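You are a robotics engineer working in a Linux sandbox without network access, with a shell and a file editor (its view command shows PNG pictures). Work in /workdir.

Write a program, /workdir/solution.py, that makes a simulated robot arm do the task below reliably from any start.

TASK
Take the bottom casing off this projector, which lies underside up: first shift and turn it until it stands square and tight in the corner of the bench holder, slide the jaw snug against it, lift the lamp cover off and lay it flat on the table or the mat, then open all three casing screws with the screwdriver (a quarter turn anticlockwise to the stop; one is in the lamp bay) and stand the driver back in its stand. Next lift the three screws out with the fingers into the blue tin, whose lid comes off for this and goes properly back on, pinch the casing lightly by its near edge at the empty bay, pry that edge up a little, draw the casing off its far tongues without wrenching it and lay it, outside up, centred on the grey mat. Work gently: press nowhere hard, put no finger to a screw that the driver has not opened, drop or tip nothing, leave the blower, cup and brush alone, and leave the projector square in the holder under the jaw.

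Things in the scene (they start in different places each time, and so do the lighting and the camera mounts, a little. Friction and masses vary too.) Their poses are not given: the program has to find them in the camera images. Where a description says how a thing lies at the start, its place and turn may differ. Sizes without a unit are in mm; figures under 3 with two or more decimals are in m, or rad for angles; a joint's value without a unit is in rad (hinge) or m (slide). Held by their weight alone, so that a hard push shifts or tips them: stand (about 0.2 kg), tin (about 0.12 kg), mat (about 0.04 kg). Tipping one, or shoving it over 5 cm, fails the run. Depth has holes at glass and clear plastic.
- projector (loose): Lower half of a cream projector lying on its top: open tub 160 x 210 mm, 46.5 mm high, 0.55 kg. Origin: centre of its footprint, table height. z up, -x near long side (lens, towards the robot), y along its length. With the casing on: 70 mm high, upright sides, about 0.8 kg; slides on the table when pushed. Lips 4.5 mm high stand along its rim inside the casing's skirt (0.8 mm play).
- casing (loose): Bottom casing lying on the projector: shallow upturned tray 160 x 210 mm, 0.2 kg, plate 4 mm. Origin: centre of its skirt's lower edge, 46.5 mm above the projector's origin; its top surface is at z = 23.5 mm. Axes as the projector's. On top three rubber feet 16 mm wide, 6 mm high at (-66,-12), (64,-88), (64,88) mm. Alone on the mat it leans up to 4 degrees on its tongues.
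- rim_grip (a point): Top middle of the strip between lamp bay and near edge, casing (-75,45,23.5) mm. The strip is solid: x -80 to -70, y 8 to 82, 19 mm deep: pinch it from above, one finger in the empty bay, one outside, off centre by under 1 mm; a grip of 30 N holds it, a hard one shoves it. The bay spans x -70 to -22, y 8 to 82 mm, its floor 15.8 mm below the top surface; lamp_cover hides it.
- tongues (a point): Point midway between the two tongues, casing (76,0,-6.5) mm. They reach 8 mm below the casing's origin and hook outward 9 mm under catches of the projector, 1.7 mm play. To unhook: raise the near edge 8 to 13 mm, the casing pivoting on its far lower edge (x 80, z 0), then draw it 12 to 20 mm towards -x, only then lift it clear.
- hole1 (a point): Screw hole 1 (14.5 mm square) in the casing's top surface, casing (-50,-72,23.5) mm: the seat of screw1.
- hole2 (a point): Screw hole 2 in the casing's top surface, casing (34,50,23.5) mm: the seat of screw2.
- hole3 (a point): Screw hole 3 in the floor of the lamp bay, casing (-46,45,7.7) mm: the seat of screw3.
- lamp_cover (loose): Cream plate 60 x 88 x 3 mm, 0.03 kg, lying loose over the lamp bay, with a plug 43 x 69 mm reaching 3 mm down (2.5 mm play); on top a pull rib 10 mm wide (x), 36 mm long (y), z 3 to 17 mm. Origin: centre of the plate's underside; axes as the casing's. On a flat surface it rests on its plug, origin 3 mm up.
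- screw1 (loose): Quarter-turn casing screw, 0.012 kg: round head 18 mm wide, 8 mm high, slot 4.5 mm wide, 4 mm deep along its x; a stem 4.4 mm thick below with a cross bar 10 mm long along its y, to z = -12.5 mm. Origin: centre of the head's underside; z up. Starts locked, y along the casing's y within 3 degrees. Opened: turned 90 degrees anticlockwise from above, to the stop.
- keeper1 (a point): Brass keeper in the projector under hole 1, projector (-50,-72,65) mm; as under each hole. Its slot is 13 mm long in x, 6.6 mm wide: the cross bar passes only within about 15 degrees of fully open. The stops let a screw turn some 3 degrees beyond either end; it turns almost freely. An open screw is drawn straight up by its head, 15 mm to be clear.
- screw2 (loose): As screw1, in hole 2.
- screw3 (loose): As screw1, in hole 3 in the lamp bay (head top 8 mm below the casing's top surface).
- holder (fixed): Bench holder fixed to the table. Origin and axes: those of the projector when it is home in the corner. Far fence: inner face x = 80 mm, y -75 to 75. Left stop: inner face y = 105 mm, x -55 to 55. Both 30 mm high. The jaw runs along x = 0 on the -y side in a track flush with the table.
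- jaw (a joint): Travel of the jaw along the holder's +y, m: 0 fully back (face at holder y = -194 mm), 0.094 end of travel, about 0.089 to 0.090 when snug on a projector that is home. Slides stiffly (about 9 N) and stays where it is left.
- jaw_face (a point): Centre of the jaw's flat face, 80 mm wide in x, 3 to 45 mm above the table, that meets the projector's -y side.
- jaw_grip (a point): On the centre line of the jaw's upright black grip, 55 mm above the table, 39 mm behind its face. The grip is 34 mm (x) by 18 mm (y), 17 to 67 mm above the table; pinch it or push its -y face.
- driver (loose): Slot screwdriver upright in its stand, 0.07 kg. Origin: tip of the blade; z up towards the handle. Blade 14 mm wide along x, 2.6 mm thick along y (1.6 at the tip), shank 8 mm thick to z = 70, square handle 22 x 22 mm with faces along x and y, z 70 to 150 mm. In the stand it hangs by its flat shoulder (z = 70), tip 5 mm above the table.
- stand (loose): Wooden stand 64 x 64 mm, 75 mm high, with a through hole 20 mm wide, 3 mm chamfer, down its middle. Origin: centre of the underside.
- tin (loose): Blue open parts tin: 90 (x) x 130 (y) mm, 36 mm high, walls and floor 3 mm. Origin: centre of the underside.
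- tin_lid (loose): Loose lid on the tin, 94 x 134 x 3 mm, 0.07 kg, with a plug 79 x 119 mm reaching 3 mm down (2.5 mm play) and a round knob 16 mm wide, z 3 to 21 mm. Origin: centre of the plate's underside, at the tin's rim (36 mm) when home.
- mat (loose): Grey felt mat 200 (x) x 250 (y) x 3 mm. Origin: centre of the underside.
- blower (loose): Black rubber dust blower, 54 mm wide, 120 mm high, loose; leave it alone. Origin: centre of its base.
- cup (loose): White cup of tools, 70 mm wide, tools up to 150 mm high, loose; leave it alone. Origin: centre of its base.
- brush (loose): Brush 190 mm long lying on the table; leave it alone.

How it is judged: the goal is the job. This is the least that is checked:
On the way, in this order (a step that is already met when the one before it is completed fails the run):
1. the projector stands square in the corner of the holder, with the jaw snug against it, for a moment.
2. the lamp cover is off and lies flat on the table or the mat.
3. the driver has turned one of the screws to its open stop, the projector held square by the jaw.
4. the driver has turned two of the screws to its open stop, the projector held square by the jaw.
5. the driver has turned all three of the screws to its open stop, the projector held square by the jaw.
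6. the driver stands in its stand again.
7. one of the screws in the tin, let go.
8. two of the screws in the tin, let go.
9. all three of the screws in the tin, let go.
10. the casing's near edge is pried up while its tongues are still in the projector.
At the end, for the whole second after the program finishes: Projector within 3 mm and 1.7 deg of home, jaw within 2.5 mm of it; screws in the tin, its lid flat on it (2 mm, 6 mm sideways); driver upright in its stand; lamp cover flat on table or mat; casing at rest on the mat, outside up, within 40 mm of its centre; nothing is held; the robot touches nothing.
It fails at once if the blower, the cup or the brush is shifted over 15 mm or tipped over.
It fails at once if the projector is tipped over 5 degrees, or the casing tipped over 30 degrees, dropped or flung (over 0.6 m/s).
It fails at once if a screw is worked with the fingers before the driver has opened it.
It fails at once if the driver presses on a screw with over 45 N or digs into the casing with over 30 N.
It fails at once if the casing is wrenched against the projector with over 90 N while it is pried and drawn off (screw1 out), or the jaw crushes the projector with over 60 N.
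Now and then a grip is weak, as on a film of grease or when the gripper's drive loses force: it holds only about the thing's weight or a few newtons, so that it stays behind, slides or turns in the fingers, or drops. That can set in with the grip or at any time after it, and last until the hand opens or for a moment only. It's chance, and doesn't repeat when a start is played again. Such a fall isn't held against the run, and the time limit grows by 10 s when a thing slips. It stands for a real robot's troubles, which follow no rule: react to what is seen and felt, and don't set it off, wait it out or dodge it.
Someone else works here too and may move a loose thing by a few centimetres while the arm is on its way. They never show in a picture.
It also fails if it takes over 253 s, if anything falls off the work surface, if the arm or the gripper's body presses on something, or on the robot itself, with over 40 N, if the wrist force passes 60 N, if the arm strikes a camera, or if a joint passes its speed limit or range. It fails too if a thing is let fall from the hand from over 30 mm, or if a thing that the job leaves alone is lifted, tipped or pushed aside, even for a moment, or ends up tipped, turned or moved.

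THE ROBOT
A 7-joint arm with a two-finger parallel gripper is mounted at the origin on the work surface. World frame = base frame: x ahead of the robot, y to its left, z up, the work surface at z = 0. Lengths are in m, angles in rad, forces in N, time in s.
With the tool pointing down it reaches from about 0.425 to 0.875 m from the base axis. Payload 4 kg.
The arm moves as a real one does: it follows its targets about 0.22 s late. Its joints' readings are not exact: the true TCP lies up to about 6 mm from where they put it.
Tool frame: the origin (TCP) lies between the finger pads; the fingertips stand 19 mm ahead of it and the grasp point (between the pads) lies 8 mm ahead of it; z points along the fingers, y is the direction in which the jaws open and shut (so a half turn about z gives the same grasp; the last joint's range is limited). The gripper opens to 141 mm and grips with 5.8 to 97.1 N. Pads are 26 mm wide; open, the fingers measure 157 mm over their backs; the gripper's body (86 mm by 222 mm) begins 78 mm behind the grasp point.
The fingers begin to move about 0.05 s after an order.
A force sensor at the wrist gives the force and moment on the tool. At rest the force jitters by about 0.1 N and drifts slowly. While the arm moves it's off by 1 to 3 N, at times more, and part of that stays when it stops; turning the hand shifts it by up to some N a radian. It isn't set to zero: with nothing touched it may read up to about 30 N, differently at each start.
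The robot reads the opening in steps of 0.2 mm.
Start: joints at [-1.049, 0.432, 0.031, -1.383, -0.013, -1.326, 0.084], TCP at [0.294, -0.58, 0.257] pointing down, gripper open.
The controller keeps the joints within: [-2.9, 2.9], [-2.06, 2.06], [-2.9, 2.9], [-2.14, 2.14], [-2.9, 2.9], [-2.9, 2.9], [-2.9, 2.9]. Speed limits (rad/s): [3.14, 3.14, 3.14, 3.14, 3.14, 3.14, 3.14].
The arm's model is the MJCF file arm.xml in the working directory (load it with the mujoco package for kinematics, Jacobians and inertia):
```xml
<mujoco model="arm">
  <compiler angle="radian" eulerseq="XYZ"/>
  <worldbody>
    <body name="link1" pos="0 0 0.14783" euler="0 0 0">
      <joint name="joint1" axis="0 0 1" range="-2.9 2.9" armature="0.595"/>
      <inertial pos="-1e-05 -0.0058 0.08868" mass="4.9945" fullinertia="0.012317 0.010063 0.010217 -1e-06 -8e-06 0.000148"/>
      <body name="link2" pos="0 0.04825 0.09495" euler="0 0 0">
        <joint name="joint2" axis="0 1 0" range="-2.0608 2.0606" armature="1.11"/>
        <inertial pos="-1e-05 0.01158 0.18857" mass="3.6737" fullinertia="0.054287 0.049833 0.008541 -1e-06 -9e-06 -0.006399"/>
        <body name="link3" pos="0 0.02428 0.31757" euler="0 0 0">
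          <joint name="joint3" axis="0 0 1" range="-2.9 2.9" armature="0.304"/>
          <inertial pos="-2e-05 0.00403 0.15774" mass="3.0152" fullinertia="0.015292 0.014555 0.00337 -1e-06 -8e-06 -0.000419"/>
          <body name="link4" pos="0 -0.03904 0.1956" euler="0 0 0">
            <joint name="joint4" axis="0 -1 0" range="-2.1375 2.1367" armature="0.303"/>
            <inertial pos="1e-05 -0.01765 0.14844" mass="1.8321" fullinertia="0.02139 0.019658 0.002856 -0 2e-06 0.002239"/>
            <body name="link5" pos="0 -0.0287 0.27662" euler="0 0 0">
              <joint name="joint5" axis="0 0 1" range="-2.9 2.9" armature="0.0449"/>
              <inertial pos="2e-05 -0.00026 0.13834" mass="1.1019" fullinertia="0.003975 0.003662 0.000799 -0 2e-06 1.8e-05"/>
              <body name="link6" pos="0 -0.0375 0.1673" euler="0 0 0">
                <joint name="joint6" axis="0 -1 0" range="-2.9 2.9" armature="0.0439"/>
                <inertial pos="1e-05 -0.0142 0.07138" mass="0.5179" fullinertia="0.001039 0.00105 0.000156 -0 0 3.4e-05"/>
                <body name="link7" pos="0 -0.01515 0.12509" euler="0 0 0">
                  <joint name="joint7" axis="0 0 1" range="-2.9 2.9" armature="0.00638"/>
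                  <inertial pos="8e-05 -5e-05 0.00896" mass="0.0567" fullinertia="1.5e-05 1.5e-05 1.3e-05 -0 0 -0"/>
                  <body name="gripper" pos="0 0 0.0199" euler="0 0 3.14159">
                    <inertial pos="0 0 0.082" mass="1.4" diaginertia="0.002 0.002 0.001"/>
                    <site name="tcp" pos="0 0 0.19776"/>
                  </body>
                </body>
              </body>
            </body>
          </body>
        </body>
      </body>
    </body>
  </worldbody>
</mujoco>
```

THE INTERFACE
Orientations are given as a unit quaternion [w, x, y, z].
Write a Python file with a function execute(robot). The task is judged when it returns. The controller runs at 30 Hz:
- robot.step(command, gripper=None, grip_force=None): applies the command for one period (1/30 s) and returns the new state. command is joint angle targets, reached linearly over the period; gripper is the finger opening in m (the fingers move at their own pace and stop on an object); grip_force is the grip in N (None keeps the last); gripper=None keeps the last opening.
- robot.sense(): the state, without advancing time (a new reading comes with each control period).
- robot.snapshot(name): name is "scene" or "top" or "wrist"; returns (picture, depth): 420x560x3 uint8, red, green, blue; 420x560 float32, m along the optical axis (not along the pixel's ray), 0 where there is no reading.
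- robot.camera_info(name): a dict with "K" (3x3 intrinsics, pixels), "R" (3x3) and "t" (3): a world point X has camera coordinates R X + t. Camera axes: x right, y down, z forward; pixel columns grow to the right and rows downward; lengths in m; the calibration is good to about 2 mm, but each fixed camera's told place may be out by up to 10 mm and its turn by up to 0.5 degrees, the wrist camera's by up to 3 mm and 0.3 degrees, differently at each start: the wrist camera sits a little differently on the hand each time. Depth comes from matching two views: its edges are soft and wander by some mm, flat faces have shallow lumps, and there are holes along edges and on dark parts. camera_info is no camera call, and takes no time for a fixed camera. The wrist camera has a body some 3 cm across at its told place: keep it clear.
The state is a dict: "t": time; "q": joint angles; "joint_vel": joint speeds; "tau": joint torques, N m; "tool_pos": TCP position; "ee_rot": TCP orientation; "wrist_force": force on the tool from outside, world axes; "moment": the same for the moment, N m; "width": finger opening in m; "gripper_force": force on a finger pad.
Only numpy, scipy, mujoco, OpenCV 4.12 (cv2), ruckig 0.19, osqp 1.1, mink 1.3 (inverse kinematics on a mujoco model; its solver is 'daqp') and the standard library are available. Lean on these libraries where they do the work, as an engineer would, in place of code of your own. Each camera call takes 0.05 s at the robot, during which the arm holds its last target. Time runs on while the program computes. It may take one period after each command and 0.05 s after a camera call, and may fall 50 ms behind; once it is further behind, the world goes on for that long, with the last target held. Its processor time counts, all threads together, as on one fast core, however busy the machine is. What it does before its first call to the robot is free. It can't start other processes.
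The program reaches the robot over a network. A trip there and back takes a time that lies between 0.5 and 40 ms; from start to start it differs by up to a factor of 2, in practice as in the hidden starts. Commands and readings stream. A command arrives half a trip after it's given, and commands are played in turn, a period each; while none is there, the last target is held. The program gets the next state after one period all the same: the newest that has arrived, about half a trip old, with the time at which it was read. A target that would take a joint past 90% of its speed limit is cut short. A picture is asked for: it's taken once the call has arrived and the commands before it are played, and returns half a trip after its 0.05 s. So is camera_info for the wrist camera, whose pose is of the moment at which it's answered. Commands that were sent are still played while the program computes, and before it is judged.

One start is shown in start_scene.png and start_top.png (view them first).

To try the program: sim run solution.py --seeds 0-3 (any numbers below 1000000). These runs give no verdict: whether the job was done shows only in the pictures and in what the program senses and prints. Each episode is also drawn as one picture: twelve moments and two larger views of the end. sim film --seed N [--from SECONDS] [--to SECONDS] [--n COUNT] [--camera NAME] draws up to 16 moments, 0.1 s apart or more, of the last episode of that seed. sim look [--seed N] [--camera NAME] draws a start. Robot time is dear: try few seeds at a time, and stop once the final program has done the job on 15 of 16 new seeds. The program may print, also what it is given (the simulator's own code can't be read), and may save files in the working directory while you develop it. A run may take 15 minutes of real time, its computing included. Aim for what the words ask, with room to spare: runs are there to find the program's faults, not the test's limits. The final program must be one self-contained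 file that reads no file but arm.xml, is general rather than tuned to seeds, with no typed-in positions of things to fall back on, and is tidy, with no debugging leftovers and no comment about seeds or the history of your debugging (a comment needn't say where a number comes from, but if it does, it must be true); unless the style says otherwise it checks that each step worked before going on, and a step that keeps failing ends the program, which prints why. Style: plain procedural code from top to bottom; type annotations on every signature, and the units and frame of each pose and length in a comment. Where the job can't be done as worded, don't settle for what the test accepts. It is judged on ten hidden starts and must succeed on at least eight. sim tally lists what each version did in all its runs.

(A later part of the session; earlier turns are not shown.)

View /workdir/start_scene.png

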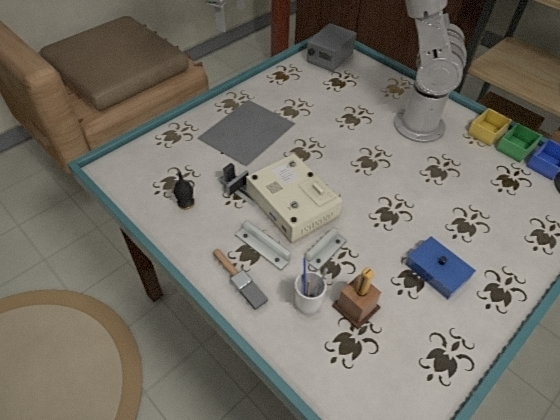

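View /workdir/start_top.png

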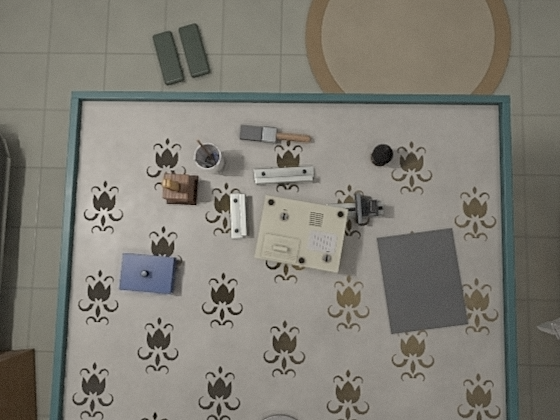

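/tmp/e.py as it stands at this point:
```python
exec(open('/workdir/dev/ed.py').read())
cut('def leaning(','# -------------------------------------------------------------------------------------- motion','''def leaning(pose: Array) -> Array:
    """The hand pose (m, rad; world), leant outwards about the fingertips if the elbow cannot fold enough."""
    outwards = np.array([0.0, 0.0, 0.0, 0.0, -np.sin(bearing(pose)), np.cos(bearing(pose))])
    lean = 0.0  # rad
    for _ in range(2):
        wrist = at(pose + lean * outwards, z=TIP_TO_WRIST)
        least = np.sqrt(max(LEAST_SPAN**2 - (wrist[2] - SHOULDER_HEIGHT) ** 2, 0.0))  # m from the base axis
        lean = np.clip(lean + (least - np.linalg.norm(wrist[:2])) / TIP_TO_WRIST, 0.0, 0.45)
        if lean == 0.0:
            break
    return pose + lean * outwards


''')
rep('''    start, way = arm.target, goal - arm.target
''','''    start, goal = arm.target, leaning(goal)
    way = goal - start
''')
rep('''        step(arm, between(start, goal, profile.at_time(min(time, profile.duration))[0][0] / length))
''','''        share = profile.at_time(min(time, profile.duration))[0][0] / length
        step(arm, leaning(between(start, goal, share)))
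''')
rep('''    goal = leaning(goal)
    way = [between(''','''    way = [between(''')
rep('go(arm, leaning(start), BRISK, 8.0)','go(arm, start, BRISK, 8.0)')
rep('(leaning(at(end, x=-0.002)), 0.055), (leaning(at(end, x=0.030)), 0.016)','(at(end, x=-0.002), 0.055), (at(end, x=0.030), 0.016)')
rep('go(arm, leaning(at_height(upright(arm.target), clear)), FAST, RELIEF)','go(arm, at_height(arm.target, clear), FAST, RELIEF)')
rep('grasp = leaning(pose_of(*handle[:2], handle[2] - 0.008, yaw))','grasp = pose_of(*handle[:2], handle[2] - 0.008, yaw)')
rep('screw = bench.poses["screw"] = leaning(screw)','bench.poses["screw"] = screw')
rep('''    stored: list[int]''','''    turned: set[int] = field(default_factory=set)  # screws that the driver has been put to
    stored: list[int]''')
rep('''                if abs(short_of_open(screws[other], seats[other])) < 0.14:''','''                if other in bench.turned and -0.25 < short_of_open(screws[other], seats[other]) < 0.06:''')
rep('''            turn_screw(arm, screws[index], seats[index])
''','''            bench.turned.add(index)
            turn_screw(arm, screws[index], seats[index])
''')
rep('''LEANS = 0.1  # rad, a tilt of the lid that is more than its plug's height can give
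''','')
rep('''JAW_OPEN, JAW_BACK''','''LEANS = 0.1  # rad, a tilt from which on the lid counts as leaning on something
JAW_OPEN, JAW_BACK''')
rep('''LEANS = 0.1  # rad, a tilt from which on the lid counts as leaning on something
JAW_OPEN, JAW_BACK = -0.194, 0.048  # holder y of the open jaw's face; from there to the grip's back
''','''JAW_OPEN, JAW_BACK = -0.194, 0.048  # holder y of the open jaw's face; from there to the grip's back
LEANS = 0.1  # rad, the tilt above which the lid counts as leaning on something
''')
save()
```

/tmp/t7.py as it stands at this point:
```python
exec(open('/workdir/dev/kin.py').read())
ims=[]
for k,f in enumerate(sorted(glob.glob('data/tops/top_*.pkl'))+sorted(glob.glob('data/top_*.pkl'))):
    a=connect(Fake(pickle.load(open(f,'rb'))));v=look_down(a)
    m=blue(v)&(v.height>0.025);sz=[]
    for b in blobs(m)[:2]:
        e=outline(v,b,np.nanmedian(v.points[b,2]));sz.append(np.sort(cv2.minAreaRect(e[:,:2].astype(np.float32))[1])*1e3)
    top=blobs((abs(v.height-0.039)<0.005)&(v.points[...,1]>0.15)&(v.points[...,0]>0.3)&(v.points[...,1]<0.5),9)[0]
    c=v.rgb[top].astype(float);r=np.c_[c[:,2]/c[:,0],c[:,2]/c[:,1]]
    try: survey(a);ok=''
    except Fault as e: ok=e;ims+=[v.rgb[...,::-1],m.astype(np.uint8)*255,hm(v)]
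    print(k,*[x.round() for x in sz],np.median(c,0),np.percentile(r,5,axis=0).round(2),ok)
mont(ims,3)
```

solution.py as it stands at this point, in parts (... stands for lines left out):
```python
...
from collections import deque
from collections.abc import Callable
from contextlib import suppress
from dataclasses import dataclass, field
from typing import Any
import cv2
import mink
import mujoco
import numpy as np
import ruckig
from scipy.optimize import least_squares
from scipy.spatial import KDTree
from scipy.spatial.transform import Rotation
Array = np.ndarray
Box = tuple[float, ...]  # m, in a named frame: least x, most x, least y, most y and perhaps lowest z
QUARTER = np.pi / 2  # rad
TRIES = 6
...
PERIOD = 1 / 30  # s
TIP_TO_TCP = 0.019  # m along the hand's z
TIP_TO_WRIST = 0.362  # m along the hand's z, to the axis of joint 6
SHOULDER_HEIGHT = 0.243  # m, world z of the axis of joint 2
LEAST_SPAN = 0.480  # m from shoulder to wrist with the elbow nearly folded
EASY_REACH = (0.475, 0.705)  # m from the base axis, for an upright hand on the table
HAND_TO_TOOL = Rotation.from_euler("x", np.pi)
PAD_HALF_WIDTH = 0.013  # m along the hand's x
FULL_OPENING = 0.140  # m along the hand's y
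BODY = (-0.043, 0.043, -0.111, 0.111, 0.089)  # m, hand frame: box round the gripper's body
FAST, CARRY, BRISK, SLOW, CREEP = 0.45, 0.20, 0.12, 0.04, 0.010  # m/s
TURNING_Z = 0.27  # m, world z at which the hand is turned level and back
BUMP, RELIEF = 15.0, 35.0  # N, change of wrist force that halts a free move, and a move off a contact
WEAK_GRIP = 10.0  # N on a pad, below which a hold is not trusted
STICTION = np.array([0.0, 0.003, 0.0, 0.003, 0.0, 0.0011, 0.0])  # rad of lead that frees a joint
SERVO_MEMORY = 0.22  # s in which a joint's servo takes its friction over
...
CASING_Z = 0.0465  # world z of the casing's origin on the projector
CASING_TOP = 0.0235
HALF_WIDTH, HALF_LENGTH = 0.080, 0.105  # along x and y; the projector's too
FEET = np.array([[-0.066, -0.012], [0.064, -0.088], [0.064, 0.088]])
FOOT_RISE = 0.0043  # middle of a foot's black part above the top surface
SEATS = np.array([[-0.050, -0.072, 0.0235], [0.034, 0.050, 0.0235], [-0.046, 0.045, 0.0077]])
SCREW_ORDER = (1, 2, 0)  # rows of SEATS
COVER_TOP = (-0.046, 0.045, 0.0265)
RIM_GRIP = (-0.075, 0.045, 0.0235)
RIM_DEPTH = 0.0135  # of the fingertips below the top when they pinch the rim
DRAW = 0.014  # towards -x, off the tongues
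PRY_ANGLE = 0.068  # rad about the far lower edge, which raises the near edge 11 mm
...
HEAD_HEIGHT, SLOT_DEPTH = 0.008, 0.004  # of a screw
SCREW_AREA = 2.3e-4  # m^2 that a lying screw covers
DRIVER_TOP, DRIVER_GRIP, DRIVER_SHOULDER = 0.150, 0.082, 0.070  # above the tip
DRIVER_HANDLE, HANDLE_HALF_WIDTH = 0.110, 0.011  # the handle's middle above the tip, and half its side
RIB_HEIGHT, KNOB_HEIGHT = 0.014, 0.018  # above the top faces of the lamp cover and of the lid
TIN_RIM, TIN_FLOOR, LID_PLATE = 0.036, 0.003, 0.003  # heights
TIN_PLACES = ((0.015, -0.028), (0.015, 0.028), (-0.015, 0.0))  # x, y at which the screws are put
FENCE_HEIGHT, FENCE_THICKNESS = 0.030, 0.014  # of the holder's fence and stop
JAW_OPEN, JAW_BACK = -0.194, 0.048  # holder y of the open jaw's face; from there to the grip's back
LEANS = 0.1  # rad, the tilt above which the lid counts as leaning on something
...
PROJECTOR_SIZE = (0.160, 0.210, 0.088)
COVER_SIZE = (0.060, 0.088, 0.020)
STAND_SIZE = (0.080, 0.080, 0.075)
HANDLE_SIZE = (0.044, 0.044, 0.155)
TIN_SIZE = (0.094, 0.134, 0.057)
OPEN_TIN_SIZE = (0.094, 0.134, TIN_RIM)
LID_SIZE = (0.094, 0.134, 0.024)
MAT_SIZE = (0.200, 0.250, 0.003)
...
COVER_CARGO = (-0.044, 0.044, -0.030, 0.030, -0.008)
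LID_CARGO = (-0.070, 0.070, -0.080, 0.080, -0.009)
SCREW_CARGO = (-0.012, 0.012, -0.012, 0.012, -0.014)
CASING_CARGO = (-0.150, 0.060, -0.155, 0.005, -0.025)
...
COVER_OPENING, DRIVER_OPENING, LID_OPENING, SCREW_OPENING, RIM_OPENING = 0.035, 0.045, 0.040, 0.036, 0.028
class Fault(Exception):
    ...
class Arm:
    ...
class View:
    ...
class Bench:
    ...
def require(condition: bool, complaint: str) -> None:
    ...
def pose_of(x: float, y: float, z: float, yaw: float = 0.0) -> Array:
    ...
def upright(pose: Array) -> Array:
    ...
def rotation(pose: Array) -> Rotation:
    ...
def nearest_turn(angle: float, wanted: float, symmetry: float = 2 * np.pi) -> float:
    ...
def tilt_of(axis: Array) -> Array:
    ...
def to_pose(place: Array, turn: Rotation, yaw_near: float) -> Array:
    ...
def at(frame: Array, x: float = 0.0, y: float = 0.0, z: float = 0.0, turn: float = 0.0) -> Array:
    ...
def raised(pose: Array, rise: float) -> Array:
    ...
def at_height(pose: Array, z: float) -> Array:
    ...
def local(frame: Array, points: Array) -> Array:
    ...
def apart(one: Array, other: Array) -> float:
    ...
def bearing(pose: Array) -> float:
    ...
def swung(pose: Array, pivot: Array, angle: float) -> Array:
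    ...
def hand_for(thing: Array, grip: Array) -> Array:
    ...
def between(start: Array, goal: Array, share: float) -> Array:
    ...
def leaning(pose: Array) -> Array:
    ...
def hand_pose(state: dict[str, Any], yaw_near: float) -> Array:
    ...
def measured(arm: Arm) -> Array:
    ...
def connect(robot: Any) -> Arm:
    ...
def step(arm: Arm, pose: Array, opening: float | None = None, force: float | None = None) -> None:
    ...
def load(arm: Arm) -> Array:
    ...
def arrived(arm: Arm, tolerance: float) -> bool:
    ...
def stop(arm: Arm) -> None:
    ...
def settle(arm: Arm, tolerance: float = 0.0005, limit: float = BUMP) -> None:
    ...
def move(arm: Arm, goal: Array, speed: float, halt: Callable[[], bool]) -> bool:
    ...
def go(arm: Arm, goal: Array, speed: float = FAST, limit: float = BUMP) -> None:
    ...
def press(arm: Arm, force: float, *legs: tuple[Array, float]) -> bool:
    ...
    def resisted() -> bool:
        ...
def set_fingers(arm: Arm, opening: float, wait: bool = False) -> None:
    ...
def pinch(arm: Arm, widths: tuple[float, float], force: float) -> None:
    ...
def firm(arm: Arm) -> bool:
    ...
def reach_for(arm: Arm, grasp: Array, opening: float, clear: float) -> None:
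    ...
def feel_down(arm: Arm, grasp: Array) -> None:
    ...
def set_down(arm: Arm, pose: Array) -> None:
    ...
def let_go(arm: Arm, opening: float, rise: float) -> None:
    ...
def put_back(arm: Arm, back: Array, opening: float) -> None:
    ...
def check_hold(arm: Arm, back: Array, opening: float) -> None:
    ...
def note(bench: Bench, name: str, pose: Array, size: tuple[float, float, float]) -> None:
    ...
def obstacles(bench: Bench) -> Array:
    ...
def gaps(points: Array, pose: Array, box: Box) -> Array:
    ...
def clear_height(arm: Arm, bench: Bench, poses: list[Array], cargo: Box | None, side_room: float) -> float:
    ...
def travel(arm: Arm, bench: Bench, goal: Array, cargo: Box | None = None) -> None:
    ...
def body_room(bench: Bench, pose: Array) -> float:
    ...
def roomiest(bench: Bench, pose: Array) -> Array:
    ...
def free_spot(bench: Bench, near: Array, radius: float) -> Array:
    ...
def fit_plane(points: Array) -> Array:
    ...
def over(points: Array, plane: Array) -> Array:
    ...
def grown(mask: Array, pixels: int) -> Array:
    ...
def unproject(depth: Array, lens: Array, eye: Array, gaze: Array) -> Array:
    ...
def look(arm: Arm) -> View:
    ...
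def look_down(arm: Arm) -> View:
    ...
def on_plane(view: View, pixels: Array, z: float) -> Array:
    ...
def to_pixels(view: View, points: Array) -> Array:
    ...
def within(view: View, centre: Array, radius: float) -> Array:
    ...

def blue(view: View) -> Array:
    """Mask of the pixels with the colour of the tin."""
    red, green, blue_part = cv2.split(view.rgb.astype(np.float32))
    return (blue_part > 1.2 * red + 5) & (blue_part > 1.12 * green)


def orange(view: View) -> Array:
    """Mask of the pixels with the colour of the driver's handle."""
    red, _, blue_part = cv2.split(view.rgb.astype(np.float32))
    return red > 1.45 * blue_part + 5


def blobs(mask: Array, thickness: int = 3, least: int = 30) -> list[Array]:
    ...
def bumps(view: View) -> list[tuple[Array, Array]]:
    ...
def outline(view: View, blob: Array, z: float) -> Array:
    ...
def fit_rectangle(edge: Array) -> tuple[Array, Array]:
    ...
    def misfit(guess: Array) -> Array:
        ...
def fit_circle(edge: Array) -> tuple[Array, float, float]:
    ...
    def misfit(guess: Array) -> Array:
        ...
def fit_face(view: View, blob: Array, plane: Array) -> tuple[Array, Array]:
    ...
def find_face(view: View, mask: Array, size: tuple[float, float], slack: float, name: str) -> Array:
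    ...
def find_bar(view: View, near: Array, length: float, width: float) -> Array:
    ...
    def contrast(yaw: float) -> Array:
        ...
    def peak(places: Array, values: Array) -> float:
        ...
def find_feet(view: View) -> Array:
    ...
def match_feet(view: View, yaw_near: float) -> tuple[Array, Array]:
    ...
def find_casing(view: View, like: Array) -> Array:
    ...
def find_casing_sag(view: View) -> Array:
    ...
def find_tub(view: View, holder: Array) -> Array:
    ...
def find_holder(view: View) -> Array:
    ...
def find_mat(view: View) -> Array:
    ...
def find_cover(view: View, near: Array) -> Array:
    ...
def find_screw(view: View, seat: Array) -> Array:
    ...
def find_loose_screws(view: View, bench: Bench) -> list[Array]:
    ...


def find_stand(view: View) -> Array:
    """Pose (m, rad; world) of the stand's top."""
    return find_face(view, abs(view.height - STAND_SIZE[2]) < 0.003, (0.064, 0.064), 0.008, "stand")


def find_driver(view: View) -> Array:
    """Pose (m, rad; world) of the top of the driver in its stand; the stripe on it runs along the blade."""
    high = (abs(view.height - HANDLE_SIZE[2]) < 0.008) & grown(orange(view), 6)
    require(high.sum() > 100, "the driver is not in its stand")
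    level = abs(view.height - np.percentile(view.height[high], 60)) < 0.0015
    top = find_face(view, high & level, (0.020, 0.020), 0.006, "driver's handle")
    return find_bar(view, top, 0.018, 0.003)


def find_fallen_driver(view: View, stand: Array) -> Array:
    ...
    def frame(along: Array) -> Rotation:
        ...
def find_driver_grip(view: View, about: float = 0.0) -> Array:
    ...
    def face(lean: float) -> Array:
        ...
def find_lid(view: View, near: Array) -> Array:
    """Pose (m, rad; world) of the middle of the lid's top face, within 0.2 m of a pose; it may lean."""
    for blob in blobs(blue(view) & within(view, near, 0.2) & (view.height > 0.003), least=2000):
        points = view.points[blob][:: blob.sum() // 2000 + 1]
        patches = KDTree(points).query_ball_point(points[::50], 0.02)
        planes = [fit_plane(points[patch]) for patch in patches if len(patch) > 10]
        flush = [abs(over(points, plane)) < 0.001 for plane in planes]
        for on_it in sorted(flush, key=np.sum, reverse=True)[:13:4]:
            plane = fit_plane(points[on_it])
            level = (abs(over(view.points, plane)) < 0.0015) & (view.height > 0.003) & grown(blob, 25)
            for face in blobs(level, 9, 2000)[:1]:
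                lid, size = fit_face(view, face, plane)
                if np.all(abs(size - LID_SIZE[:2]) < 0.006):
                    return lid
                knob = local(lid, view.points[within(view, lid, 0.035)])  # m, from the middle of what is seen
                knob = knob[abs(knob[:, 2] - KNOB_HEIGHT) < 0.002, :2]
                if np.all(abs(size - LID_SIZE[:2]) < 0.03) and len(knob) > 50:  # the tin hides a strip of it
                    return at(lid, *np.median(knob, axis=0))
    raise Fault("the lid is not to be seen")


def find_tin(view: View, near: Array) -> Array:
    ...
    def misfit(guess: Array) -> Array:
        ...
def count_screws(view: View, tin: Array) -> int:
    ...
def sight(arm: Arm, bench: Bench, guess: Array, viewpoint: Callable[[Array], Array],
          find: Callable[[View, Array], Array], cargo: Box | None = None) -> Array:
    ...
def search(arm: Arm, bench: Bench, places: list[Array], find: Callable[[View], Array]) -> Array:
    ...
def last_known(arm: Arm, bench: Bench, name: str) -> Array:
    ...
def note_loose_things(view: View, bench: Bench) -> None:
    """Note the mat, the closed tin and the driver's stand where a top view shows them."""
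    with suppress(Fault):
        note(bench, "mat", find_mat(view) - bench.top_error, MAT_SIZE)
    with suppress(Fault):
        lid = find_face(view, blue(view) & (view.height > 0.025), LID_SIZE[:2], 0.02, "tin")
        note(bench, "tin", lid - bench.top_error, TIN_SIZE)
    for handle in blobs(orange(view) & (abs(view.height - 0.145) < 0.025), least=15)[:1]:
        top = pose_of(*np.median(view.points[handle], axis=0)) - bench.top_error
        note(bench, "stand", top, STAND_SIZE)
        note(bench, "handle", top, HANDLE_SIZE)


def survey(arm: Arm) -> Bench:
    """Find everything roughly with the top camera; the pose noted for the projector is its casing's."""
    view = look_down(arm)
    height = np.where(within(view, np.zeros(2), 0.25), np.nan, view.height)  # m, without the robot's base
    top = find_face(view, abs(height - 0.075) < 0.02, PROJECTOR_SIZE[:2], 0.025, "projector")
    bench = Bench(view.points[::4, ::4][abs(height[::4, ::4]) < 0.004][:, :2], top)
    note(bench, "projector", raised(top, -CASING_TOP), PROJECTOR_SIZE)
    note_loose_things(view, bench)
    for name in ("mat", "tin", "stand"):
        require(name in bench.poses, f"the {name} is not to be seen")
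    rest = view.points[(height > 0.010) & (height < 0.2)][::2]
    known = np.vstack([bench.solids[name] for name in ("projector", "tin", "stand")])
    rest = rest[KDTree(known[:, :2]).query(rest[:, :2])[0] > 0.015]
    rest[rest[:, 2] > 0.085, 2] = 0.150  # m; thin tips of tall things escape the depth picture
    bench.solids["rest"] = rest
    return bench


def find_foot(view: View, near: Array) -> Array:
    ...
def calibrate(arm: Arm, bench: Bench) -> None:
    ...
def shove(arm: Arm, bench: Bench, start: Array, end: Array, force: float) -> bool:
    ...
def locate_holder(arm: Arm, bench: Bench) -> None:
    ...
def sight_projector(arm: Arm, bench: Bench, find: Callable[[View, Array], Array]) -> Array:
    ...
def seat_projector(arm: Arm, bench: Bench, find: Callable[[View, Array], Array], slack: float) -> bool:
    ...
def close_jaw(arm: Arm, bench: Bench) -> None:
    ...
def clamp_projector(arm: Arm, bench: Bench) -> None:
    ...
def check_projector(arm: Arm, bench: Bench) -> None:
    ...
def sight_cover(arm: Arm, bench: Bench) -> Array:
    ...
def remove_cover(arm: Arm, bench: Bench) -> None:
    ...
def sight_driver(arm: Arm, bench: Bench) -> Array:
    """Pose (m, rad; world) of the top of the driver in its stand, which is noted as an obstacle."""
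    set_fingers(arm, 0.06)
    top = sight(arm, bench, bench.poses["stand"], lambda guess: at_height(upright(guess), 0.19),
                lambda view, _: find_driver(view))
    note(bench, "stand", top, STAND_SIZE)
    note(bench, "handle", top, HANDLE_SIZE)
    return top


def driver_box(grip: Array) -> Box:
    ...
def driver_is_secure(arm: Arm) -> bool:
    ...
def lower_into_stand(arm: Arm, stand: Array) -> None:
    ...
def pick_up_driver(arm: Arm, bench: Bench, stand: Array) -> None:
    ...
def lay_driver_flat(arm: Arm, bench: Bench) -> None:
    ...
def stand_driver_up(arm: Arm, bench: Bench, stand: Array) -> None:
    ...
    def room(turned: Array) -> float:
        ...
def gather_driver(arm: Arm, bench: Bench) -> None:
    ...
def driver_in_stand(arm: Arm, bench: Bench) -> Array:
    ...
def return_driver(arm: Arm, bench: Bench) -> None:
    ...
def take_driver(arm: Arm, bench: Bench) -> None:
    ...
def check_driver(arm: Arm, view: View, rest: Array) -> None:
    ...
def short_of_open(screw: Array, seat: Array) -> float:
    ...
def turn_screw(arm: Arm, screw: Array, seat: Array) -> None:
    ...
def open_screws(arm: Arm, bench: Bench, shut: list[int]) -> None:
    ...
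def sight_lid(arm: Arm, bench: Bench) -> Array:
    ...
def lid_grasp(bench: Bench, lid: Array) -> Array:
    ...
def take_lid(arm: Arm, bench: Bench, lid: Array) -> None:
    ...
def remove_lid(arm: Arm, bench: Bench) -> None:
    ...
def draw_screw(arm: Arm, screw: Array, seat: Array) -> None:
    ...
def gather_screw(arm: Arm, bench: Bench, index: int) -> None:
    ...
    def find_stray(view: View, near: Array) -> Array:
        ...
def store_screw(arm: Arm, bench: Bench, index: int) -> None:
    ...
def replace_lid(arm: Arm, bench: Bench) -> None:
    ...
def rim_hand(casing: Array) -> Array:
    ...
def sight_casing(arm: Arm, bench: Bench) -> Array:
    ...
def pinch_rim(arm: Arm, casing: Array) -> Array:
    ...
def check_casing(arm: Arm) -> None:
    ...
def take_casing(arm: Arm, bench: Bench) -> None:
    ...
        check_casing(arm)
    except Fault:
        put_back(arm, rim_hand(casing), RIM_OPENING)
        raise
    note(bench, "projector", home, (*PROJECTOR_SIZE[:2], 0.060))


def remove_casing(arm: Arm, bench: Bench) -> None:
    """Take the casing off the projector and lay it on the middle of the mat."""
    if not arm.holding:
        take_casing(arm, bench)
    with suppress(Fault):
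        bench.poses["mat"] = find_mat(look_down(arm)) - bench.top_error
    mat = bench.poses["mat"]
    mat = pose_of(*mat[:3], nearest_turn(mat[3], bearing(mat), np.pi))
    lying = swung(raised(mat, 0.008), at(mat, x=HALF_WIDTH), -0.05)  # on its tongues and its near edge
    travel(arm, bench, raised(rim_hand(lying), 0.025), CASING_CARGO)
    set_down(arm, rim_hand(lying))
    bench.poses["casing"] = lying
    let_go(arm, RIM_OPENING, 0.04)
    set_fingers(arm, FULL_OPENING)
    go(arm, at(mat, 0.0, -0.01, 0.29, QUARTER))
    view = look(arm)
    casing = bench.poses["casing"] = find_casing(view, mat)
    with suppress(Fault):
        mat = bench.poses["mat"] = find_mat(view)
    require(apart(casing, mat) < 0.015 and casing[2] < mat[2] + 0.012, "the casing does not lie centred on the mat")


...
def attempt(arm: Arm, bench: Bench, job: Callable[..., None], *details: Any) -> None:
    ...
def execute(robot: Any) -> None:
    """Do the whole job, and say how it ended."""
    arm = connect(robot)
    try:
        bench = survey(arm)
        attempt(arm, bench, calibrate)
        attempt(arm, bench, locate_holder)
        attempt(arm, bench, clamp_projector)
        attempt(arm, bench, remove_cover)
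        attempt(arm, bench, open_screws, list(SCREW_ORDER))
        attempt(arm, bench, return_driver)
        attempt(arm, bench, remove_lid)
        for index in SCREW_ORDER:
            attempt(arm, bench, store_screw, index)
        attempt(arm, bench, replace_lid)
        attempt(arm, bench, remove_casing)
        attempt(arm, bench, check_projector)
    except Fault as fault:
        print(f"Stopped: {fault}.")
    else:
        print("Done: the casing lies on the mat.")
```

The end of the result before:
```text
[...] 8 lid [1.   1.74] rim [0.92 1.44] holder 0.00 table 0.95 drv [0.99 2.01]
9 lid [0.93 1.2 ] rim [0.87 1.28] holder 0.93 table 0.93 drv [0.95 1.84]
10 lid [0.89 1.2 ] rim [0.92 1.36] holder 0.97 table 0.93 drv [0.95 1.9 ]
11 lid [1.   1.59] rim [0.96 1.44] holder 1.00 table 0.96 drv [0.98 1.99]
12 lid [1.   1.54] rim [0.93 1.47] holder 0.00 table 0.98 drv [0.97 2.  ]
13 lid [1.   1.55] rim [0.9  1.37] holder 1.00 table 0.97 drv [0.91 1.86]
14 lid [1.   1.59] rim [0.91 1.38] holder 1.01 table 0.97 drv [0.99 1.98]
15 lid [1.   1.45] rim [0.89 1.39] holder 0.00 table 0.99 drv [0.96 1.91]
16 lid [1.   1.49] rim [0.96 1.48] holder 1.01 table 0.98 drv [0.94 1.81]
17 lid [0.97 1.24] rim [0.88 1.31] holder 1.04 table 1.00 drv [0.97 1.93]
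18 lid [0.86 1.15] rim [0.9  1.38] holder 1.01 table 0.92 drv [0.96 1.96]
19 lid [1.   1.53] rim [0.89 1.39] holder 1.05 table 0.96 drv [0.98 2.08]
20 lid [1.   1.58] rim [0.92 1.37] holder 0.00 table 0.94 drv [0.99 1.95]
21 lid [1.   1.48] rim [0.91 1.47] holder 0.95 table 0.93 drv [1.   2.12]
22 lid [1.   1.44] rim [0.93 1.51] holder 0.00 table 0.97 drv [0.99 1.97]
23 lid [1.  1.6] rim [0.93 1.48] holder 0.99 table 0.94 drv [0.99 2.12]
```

```bash
cd /workdir && cat > /tmp/e.py <<'E'
exec(open('/workdir/dev/ed.py').read())
cut('def blue(','def orange(','''def blue(view: View, excess: float = 0.14) -> Array:
    """Mask of the pixels with the colour of the tin: more blue than red by this share."""
    red, green, blue_part = cv2.split(view.rgb.astype(np.float32))
    return (blue_part > (1 + excess) * red + 5) & (blue_part > (1 + 0.6 * excess) * green)


''')
rep('''    for blob in blobs(blue(view) & within(view, near, 0.2)''','''    pale_blue = blue(view, 0.04)  # glare bleaches the flat lid
    for blob in blobs(pale_blue & within(view, near, 0.2)''')
rep('''def find_driver(view: View) -> Array:
    """Pose (m, rad; world) of the top of the driver in its stand; the stripe on it runs along the blade."""
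    high = (abs(view.height - HANDLE_SIZE[2]) < 0.008) & grown(orange(view), 6)''','''def find_driver(view: View, near: Array) -> Array:
    """Pose of the top of the driver in its stand, near a pose (m, rad; world); its stripe is along the blade."""
    high = (abs(view.height - HANDLE_SIZE[2]) < 0.008) & within(view, near, 0.08)''')
rep('''0.19),
                lambda view, _: find_driver(view))''','''0.19), find_driver)''')
cut('''        lid = find_face(view, blue(view)''','def survey(','''        level = ~grown(~(abs(view.height - TIN_RIM - LID_PLATE) < 0.008), 3)  # without other things' soft edges
        lid = find_face(view, grown(level, 3), LID_SIZE[:2], 0.016, "tin")
        note(bench, "tin", lid - bench.top_error, TIN_SIZE)
    for handle in blobs(abs(view.height - 0.145) < 0.025, least=15):
        top = pose_of(*np.median(view.points[handle], axis=0)) - bench.top_error
        around = view.height[within(view, top + bench.top_error, 0.035)]
        if np.mean(abs(around - STAND_SIZE[2]) < 0.004) > 0.35:  # the stand's flat top, which the cup lacks
            note(bench, "stand", top, STAND_SIZE)
            note(bench, "handle", top, HANDLE_SIZE)
            return


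''')
save()
E
python /tmp/e.py; cat > /tmp/t7.py <<'E'
exec(open('/workdir/dev/kin.py').read())
import importlib.util as U
sp=U.spec_from_file_location('old','dev/final_candidate1.py');O=U.module_from_spec(sp);sys.modules['old']=O;sp.loader.exec_module(O)
np.set_printoptions(precision=2)
for k,f in enumerate(sorted(glob.glob('data/tops/top_*.pkl'))+sorted(glob.glob('data/top_*.pkl'))):
    a=connect(Fake(pickle.load(open(f,'rb'))));v=look_down(a);sc=[]
    for h in blobs(abs(v.height - 0.145) < 0.025, least=15):
        top=np.median(v.points[h],axis=0);sc.append(np.mean(abs(v.height[within(v,top,0.035)]-0.075)<0.004))
    m=grown(~grown(~(abs(v.height-.039)<.008),3),3);sz=[np.sort(cv2.minAreaRect(outline(v,b,np.nanmedian(v.points[b,2]))[:,:2].astype(np.float32))[1])*1e3 for b in blobs(m)[:2]]
    b=survey(a)
    pm=blobs(abs(np.where(within(v,np.zeros(2),.25),np.nan,v.height)-.075)<.02)[0];ps=np.sort(cv2.minAreaRect(outline(v,pm,.07)[:,:2].astype(np.float32))[1])*1e3
    light = cv2.GaussianBlur(v.rgb.astype(np.float32), (0, 0), 1.5) + 1.0;low = abs(v.height - 0.002) < 0.008;bl=light[...,2]/light[...,0];bl/=np.median(bl[low][::7]);th=cv2.blur(np.where(low, v.height, 0.0), (9, 9))
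    cues=[int(any(np.all(abs(fit_rectangle(outline(v,x,.003))[1]-(.2,.25))<.012) for x in blobs(low&c,9,1500))) for c in (bl>1.05,bl>1.025,bl>1.012,th>.0015)]
    try: o=O.survey(a);d=[(b.poses[n]-o.poses[n])[[0,1,3]]*[1e3,1e3,57] for n in('tin','stand')]
    except O.Fault: d=['-']
    print(k,np.array(sc),*[x.round() for x in sz],ps.round(),cues,*d)
E
python /tmp/t7.py
```

```text
0 [0.51] [ 94. 133.] [162. 213.] [0, 1, 1, 0] -
1 [0.44] [ 94. 136.] [164. 214.] [0, 1, 1, 1] [ 2.26 -1.8   0.53] [0.11 1.04 0.  ]
2 [0.52] [ 93. 134.] [163. 213.] [1, 1, 1, 0] [ 0.29 -1.12  0.09] [0.02 0.68 0.  ]
3 [0.47] [ 91. 132.] [164. 212.] [0, 1, 1, 1] [ 0.97 -0.36 -0.25] [0.35 0.82 0.  ]
4 [0.46] [ 92. 130.] [164. 213.] [1, 1, 1, 0] [0.67 0.07 0.14] [2.32 6.02 0.  ]
5 [0.43] [ 90. 133.] [161. 211.] [1, 1, 1, 0] [ 0.73 -0.89 -0.78] [0.05 0.64 0.  ]
6 [0.46] [ 90. 133.] [165. 212.] [0, 1, 1, 1] -
7 [0.5] [ 95. 131.] [165. 213.] [0, 0, 1, 1] [ 1.03 -2.1   0.84] [1.66 1.28 0.  ]
8 [0.44] [ 91. 131.] [165. 212.] [0, 1, 1, 1] [ 1.47 -1.04 -0.57] [0. 0. 0.]
9 [0.44] [ 96. 133.] [166. 211.] [0, 1, 1, 0] [ 1.9  -0.38  1.81] [0.   1.29 0.  ]
10 [0.42] [ 91. 133.] [163. 214.] [1, 1, 1, 0] [ 0.45 -0.89  0.45] [0.09 1.26 0.  ]
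11 [0.49] [ 92. 134.] [164. 213.] [0, 1, 1, 1] [ 0.1  -0.16  0.52] [0.57 0.24 0.  ]
12 [0.43] [ 93. 139.] [164. 215.] [0, 0, 1, 1] [ 0.23 -0.5  -0.17] [0.05 0.02 0.  ]
13 [0.45] [ 92. 131.] [162. 212.] [0, 1, 1, 0] [ 0.81 -0.01  1.51] [0. 0. 0.]
14 [0.46] [ 89. 130.] [162. 211.] [0, 1, 1, 1] [ 1.3   1.16 -0.67] [0.02 1.41 0.  ]
15 [0.51] [ 94. 134.] [165. 215.] [0, 1, 1, 0] [ 0.85 -0.9  -0.9 ] [-0.2   2.41  0.  ]
16 [0.45] [ 92. 131.] [163. 213.] [1, 1, 0, 0] [ 0.16  0.01 -0.96] [0.28 0.6  0.  ]
17 [0.49] [ 87. 133.] [164. 214.] [0, 1, 1, 1] -
18 [0.49] [ 93. 134.] [162. 213.] [0, 1, 1, 0] [ 0.52 -0.59  0.15] [0.51 0.23 0.  ]
19 [0.47] [ 92. 132.] [163. 214.] [0, 1, 1, 0] [0.21 0.07 2.11] [0. 0. 0.]
20 [0.45] [ 98. 132.] [164. 216.] [1, 1, 1, 0] [0.59 0.51 0.53] [0.2  1.17 0.  ]
21 [0.57] [ 92. 133.] [164. 213.] [1, 1, 0, 0] [ 1.01 -0.12  0.31] [0. 0. 0.]
22 [0.48] [ 93. 131.] [164. 213.] [0, 1, 1, 1] [ 0.41 -1.36 -0.08] [1.12 1.27 0.  ]
23 [0.52] [ 93. 134.] [163. 213.] [0, 0, 1, 0] [ 0.06 -0.39  0.83] [0.   3.94 0.  ]
24 [0.48] [ 91. 134.] [164. 213.] [0, 1, 1, 1] [ 0.53 -0.53 -0.05] [2.08 2.89 0.  ]
25 [0.47] [ 92. 136.] [164. 212.] [0, 1, 1, 1] [-0.07 -1.27 -0.7 ] [0. 0. 0.]
26 [0.46] [ 92. 132.] [162. 211.] [0, 1, 1, 0] [0.33 1.13 1.63] [0.07 0.03 0.  ]
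27 [0.48] [ 91. 133.] [163. 212.] [1, 1, 1, 0] [ 0.59 -1.06 -0.86] [0.41 0.24 0.  ]
28 [0.49] [ 93. 133.] [161. 211.] [1, 1, 1, 1] [ 0.8  -0.56  1.04] [0.78 1.53 0.  ]
29 [0.47] [ 93. 133.] [164. 214.] [0, 1, 1, 1] [ 0.85 -2.23  0.33] [2.09 2.11 0.  ]
30 [0.46] [ 93. 135.] [159. 213.] [1, 1, 0, 0] [ 1.36 -1.06  0.28] [0. 0. 0.]
31 [0.47] [ 91. 131.] [164. 210.] [0, 1, 1, 0] [ 0.23 -0.85  0.5 ] [0. 0. 0.]
32 [0.44] [ 92. 131.] [162. 211.] [0, 1, 1, 1] [ 0.21 -0.82 -0.38] [0.27 0.09 0.  ]
33 [0.5] [ 93. 135.] [164. 212.] [0, 1, 1, 0] [-9.69  3.49 -0.03] [0.23 0.49 0.  ]
34 [0.46] [ 91. 131.] [160. 213.] [1, 1, 1, 1] [ 1.21 -0.93 -0.22] [1.05 0.37 0.  ]
35 [0.48] [ 92. 132.] [164. 212.] [0, 0, 1, 1] [-0.18  0.68 -0.29] [0.9  0.15 0.  ]
36 [0.54] [ 90. 130.] [164. 213.] [0, 1, 1, 0] [ 1.93  0.83 -1.22] [0.93 0.31 0.  ]
37 [0.49] [ 91. 134.] [165. 210.] [0, 1, 1, 1] [ 0.26 -1.01  0.07] [0. 0. 0.]
38 [0.46] [ 88. 131.] [164. 211.] [0, 1, 1, 0] [1.91 3.87 0.12] [0. 0. 0.]
39 [0.43] [ 91. 132.] [164. 212.] [0, 1, 1, 1] [ 0.54 -0.84 -0.79] [-0.71  1.41  0.  ]
40 [0.43] [ 95. 131.] [163. 213.] [1, 1, 1, 1] [1.6  0.13 0.14] [0.14 1.03 0.  ]
41 [0.42] [ 86. 130.] [165. 212.] [1, 1, 1, 0] [ 0.15  1.49 -0.37] [0.92 1.19 0.  ]
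42 [0.51] [ 94. 134.] [162. 214.] [1, 1, 1, 0] [ 1.43 -1.07  0.93] [0.6  0.12 0.  ]
43 [0.49] [ 94. 134.] [164. 213.] [0, 1, 1, 1] [ 1.67 -0.33  0.66] [0.   0.61 0.  ]
44 [0.48] [ 94. 135.] [162. 211.] [1, 1, 1, 1] [0.57 0.25 0.89] [0.6  1.72 0.  ]
45 [0.49] [ 90. 132.] [165. 211.] [0, 1, 1, 1] [ 0.66 -0.17 -0.53] [-0.01  0.03  0.  ]
46 [0.44] [ 91. 134.] [165. 212.] [0, 1, 1, 0] [2.15 4.55 1.85] [1.06 4.12 0.  ]
47 [0.45] [ 93. 132.] [163. 209.] [0, 1, 1, 1] [ 0.72 -1.39 -0.83] [-0.04  0.02  0.  ]
48 [0.5] [ 94. 135.] [163. 213.] [0, 0, 1, 1] [ 1.14 -1.31  0.09] [1.22 1.62 0.  ]
49 [0.45] [ 91. 130.] [164. 215.] [1, 1, 1, 0] [ 0.17  0.1  -0.4 ] [-0.12  0.01  0.  ]
50 [0.48] [ 91. 131.] [160. 213.] [0, 1, 1, 1] [ 0.11  0.39 -0.15] [2.01 3.99 0.  ]
51 [0.45] [ 90. 131.] [163. 212.] [1, 1, 1, 1] [ 0.59 -1.36  1.56] [-1.58  0.36  0.  ]
52 [0.49] [ 91. 134.] [160. 213.] [1, 1, 0, 0] [ 1.25 -0.21  0.22] [0.03 2.01 0.  ]
53 [0.47] [ 89. 134.] [163. 213.] [0, 1, 1, 0] [ 0.56 -1.25  1.06] [0. 0. 0.]
54 [0.48] [ 94. 133.] [160. 215.] [0, 1, 1, 0] [ 1.36 -2.48 -0.76] [0.69 2.89 0.  ]
55 [0.49] [ 95. 136.] [166. 211.] [0, 1, 1, 1] [ 0.94  0.4  -0.26] [0.78 0.84 0.  ]
56 [0.43] [ 90. 131.] [162. 213.] [0, 1, 1, 1] [0.63 0.64 1.02] [0.   0.31 0.  ]
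```

```bash
cd /workdir && sed -i 's/< 0.004) > 0.35:/< 0.004) > 0.25:/' solution.py && cat > /tmp/t9.py <<'E'
exec(open('/workdir/dev/kin.py').read())
def cues(v):
    light = cv2.GaussianBlur(v.rgb.astype(np.float32), (0, 0), 1.5) + 1.0;low = abs(v.height - 0.002) < 0.008
    bl=light[...,2]/light[...,0];bl/=np.median(bl[low][::7]);th=cv2.blur(np.where(low, v.height, 0.0), (9, 9))
    g=light[...,1]/np.median(light[...,1][low][::7])
    C=[bl>t for t in(1.05,1.035,1.025,1.018,1.012,1.006)]+[th>.0015,(g<.85)&(g>.5),(g<.9)&(g>.5)&(bl>1.0),(th>.0008)&(bl>1.0),(th>.0008)&(g<.9)]
    out=[];P=[]
    for c in C:
        r=[fit_rectangle(outline(v,x,.003)) for x in blobs(low&c,9,1500)[:3]]
        r=[p for p,sz in r if np.all(abs(sz-(.2,.25))<.012)];out.append(int(bool(r)));P+=r[:1]
    return out,(np.ptp(np.array(P)[:,:2],axis=0).max()*1e3).round(1) if P else None
A=[]
for k,f in enumerate(sorted(glob.glob('data/tops/top_*.pkl'))+sorted(glob.glob('data/top_*.pkl'))):
    c,sp=cues(look_down(connect(Fake(pickle.load(open(f,'rb'))))));A.append(c)
    if sum(c)<6 or sp>5: print(k,c,sp)
print(np.mean(A,0))
for s in (1,2,9,10,12,13,14,15,16,17,18,19,20,21,22,23):
    L,V=ld(s);print(s,*[cues(v) for v in V if v.fn[0]=='remove_casing'][-2:])
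E
python /tmp/t9.py
```

```text
0 [0, 0, 1, 1, 1, 1, 0, 0, 1, 1, 0] 5.3
1 [0, 0, 1, 1, 1, 1, 1, 1, 1, 1, 1] 5.8
2 [1, 1, 1, 1, 1, 0, 0, 0, 1, 1, 1] 5.5
3 [0, 0, 1, 1, 1, 0, 1, 0, 1, 1, 1] 9.5
6 [0, 1, 1, 1, 1, 1, 1, 0, 1, 1, 1] 6.4
7 [0, 0, 0, 1, 1, 0, 1, 0, 1, 1, 1] 12.6
11 [0, 0, 1, 1, 1, 1, 1, 0, 1, 1, 1] 9.1
12 [0, 0, 0, 0, 1, 1, 1, 1, 1, 0, 1] 6.3
17 [0, 1, 1, 1, 1, 0, 1, 0, 1, 1, 1] 9.7
19 [0, 1, 1, 1, 1, 1, 0, 0, 1, 1, 1] 5.9
20 [1, 1, 1, 1, 1, 0, 0, 0, 1, 0, 1] 5.3
21 [1, 1, 1, 1, 0, 0, 0, 0, 1, 1, 1] 6.7
22 [0, 1, 1, 1, 1, 0, 1, 1, 1, 1, 1] 6.3
23 [0, 0, 0, 0, 1, 1, 0, 0, 1, 1, 1] 4.2
24 [0, 0, 1, 1, 1, 1, 1, 1, 1, 1, 1] 6.9
28 [1, 1, 1, 1, 1, 0, 1, 1, 1, 1, 1] 5.1
29 [0, 0, 1, 1, 1, 1, 1, 0, 1, 1, 1] 6.9
30 [1, 1, 1, 0, 0, 0, 0, 1, 1, 1, 0] 7.8
31 [0, 1, 1, 1, 1, 1, 0, 0, 1, 1, 1] 6.5
34 [1, 1, 1, 1, 1, 0, 1, 0, 1, 1, 1] 8.3
35 [0, 0, 0, 1, 1, 1, 1, 0, 0, 1, 1] 6.1
36 [0, 0, 1, 1, 1, 1, 0, 1, 1, 1, 1] 6.8
40 [1, 1, 1, 1, 1, 0, 1, 1, 1, 1, 1] 5.4
44 [1, 1, 1, 1, 1, 0, 1, 0, 0, 0, 1] 6.4
46 [0, 1, 1, 1, 1, 0, 0, 0, 1, 1, 1] 5.6
48 [0, 0, 0, 0, 1, 1, 1, 1, 1, 1, 1] 6.5
49 [1, 1, 1, 1, 1, 0, 0, 0, 1, 1, 1] 6.9
[0.3158 0.614  0.9123 0.9298 0.9298 0.3684 0.5088 0.5614 0.9298 0.8421 0.9474]
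1 ([0, 0, 1, 1, 1, 1, 1, 1, 1, 1, 1], np.float64(8.4)) ([0, 0, 0, 0, 0, 0, 0, 0, 0, 0, 1], np.float64(0.0))
2 ([0, 0, 1, 1, 1, 0, 1, 0, 0, 0, 0], np.float64(2.7)) ([0, 1, 1, 1, 1, 0, 1, 0, 0, 0, 1], np.float64(1.9))
9 ([0, 1, 1, 1, 1, 0, 0, 1, 1, 1, 1], np.float64(2.6)) ([0, 0, 1, 1, 1, 1, 1, 0, 1, 1, 1], np.float64(2.9))
10 ([1, 0, 0, 0, 0, 0, 1, 0, 1, 0, 1], np.float64(7.5)) ([0, 0, 0, 0, 0, 0, 1, 0, 0, 1, 1], np.float64(1.2))
12 ([0, 0, 0, 1, 1, 1, 0, 1, 1, 0, 1], np.float64(3.8)) ([0, 0, 0, 0, 0, 0, 1, 1, 1, 1, 0], np.float64(6.1))
13 ([0, 1, 1, 1, 1, 1, 1, 0, 1, 1, 1], np.float64(6.3)) ([0, 0, 1, 1, 1, 1, 1, 0, 0, 1, 1], np.float64(1.8))
14 ([0, 0, 1, 1, 1, 1, 1, 1, 1, 1, 1], np.float64(4.4)) ([0, 0, 0, 0, 1, 1, 1, 0, 1, 0, 1], np.float64(1.9))
15 ([0, 0, 0, 0, 1, 1, 1, 1, 1, 1, 1], np.float64(6.7)) ([0, 0, 0, 0, 0, 1, 1, 1, 1, 1, 1], np.float64(6.8))
16 ([0, 1, 1, 1, 1, 0, 0, 1, 1, 0, 1], np.float64(2.7)) ([0, 0, 0, 0, 0, 0, 1, 0, 0, 1, 1], np.float64(7.7))
17 ([0, 0, 1, 1, 1, 1, 1, 1, 1, 1, 1], np.float64(5.9)) ([0, 1, 1, 1, 1, 1, 1, 1, 0, 1, 1], np.float64(1.7))
18 ([0, 0, 0, 0, 0, 0, 0, 0, 0, 0, 0], None) ([1, 1, 1, 1, 1, 0, 0, 0, 0, 1, 1], np.float64(7.4))
19 ([1, 1, 1, 1, 0, 0, 0, 1, 1, 1, 1], np.float64(4.3)) ([1, 1, 1, 1, 1, 0, 0, 1, 1, 1, 1], np.float64(2.8))
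20 ([1, 1, 1, 1, 1, 0, 0, 1, 1, 0, 1], np.float64(2.2)) ([0, 1, 1, 1, 1, 1, 1, 0, 0, 1, 1], np.float64(6.3))
21 ([0, 0, 1, 1, 1, 0, 0, 1, 1, 1, 1], np.float64(4.2)) ([0, 1, 1, 1, 1, 0, 1, 1, 0, 1, 1], np.float64(7.2))
22 ([1, 1, 1, 1, 1, 0, 1, 1, 1, 0, 1], np.float64(7.1)) ([1, 1, 1, 1, 1, 1, 1, 0, 0, 1, 1], np.float64(1.2))
23 ([0, 0, 1, 1, 1, 0, 1, 1, 1, 1, 1], np.float64(7.2)) ([1, 1, 1, 1, 1, 1, 1, 1, 1, 1, 1], np.float64(2.0))
```

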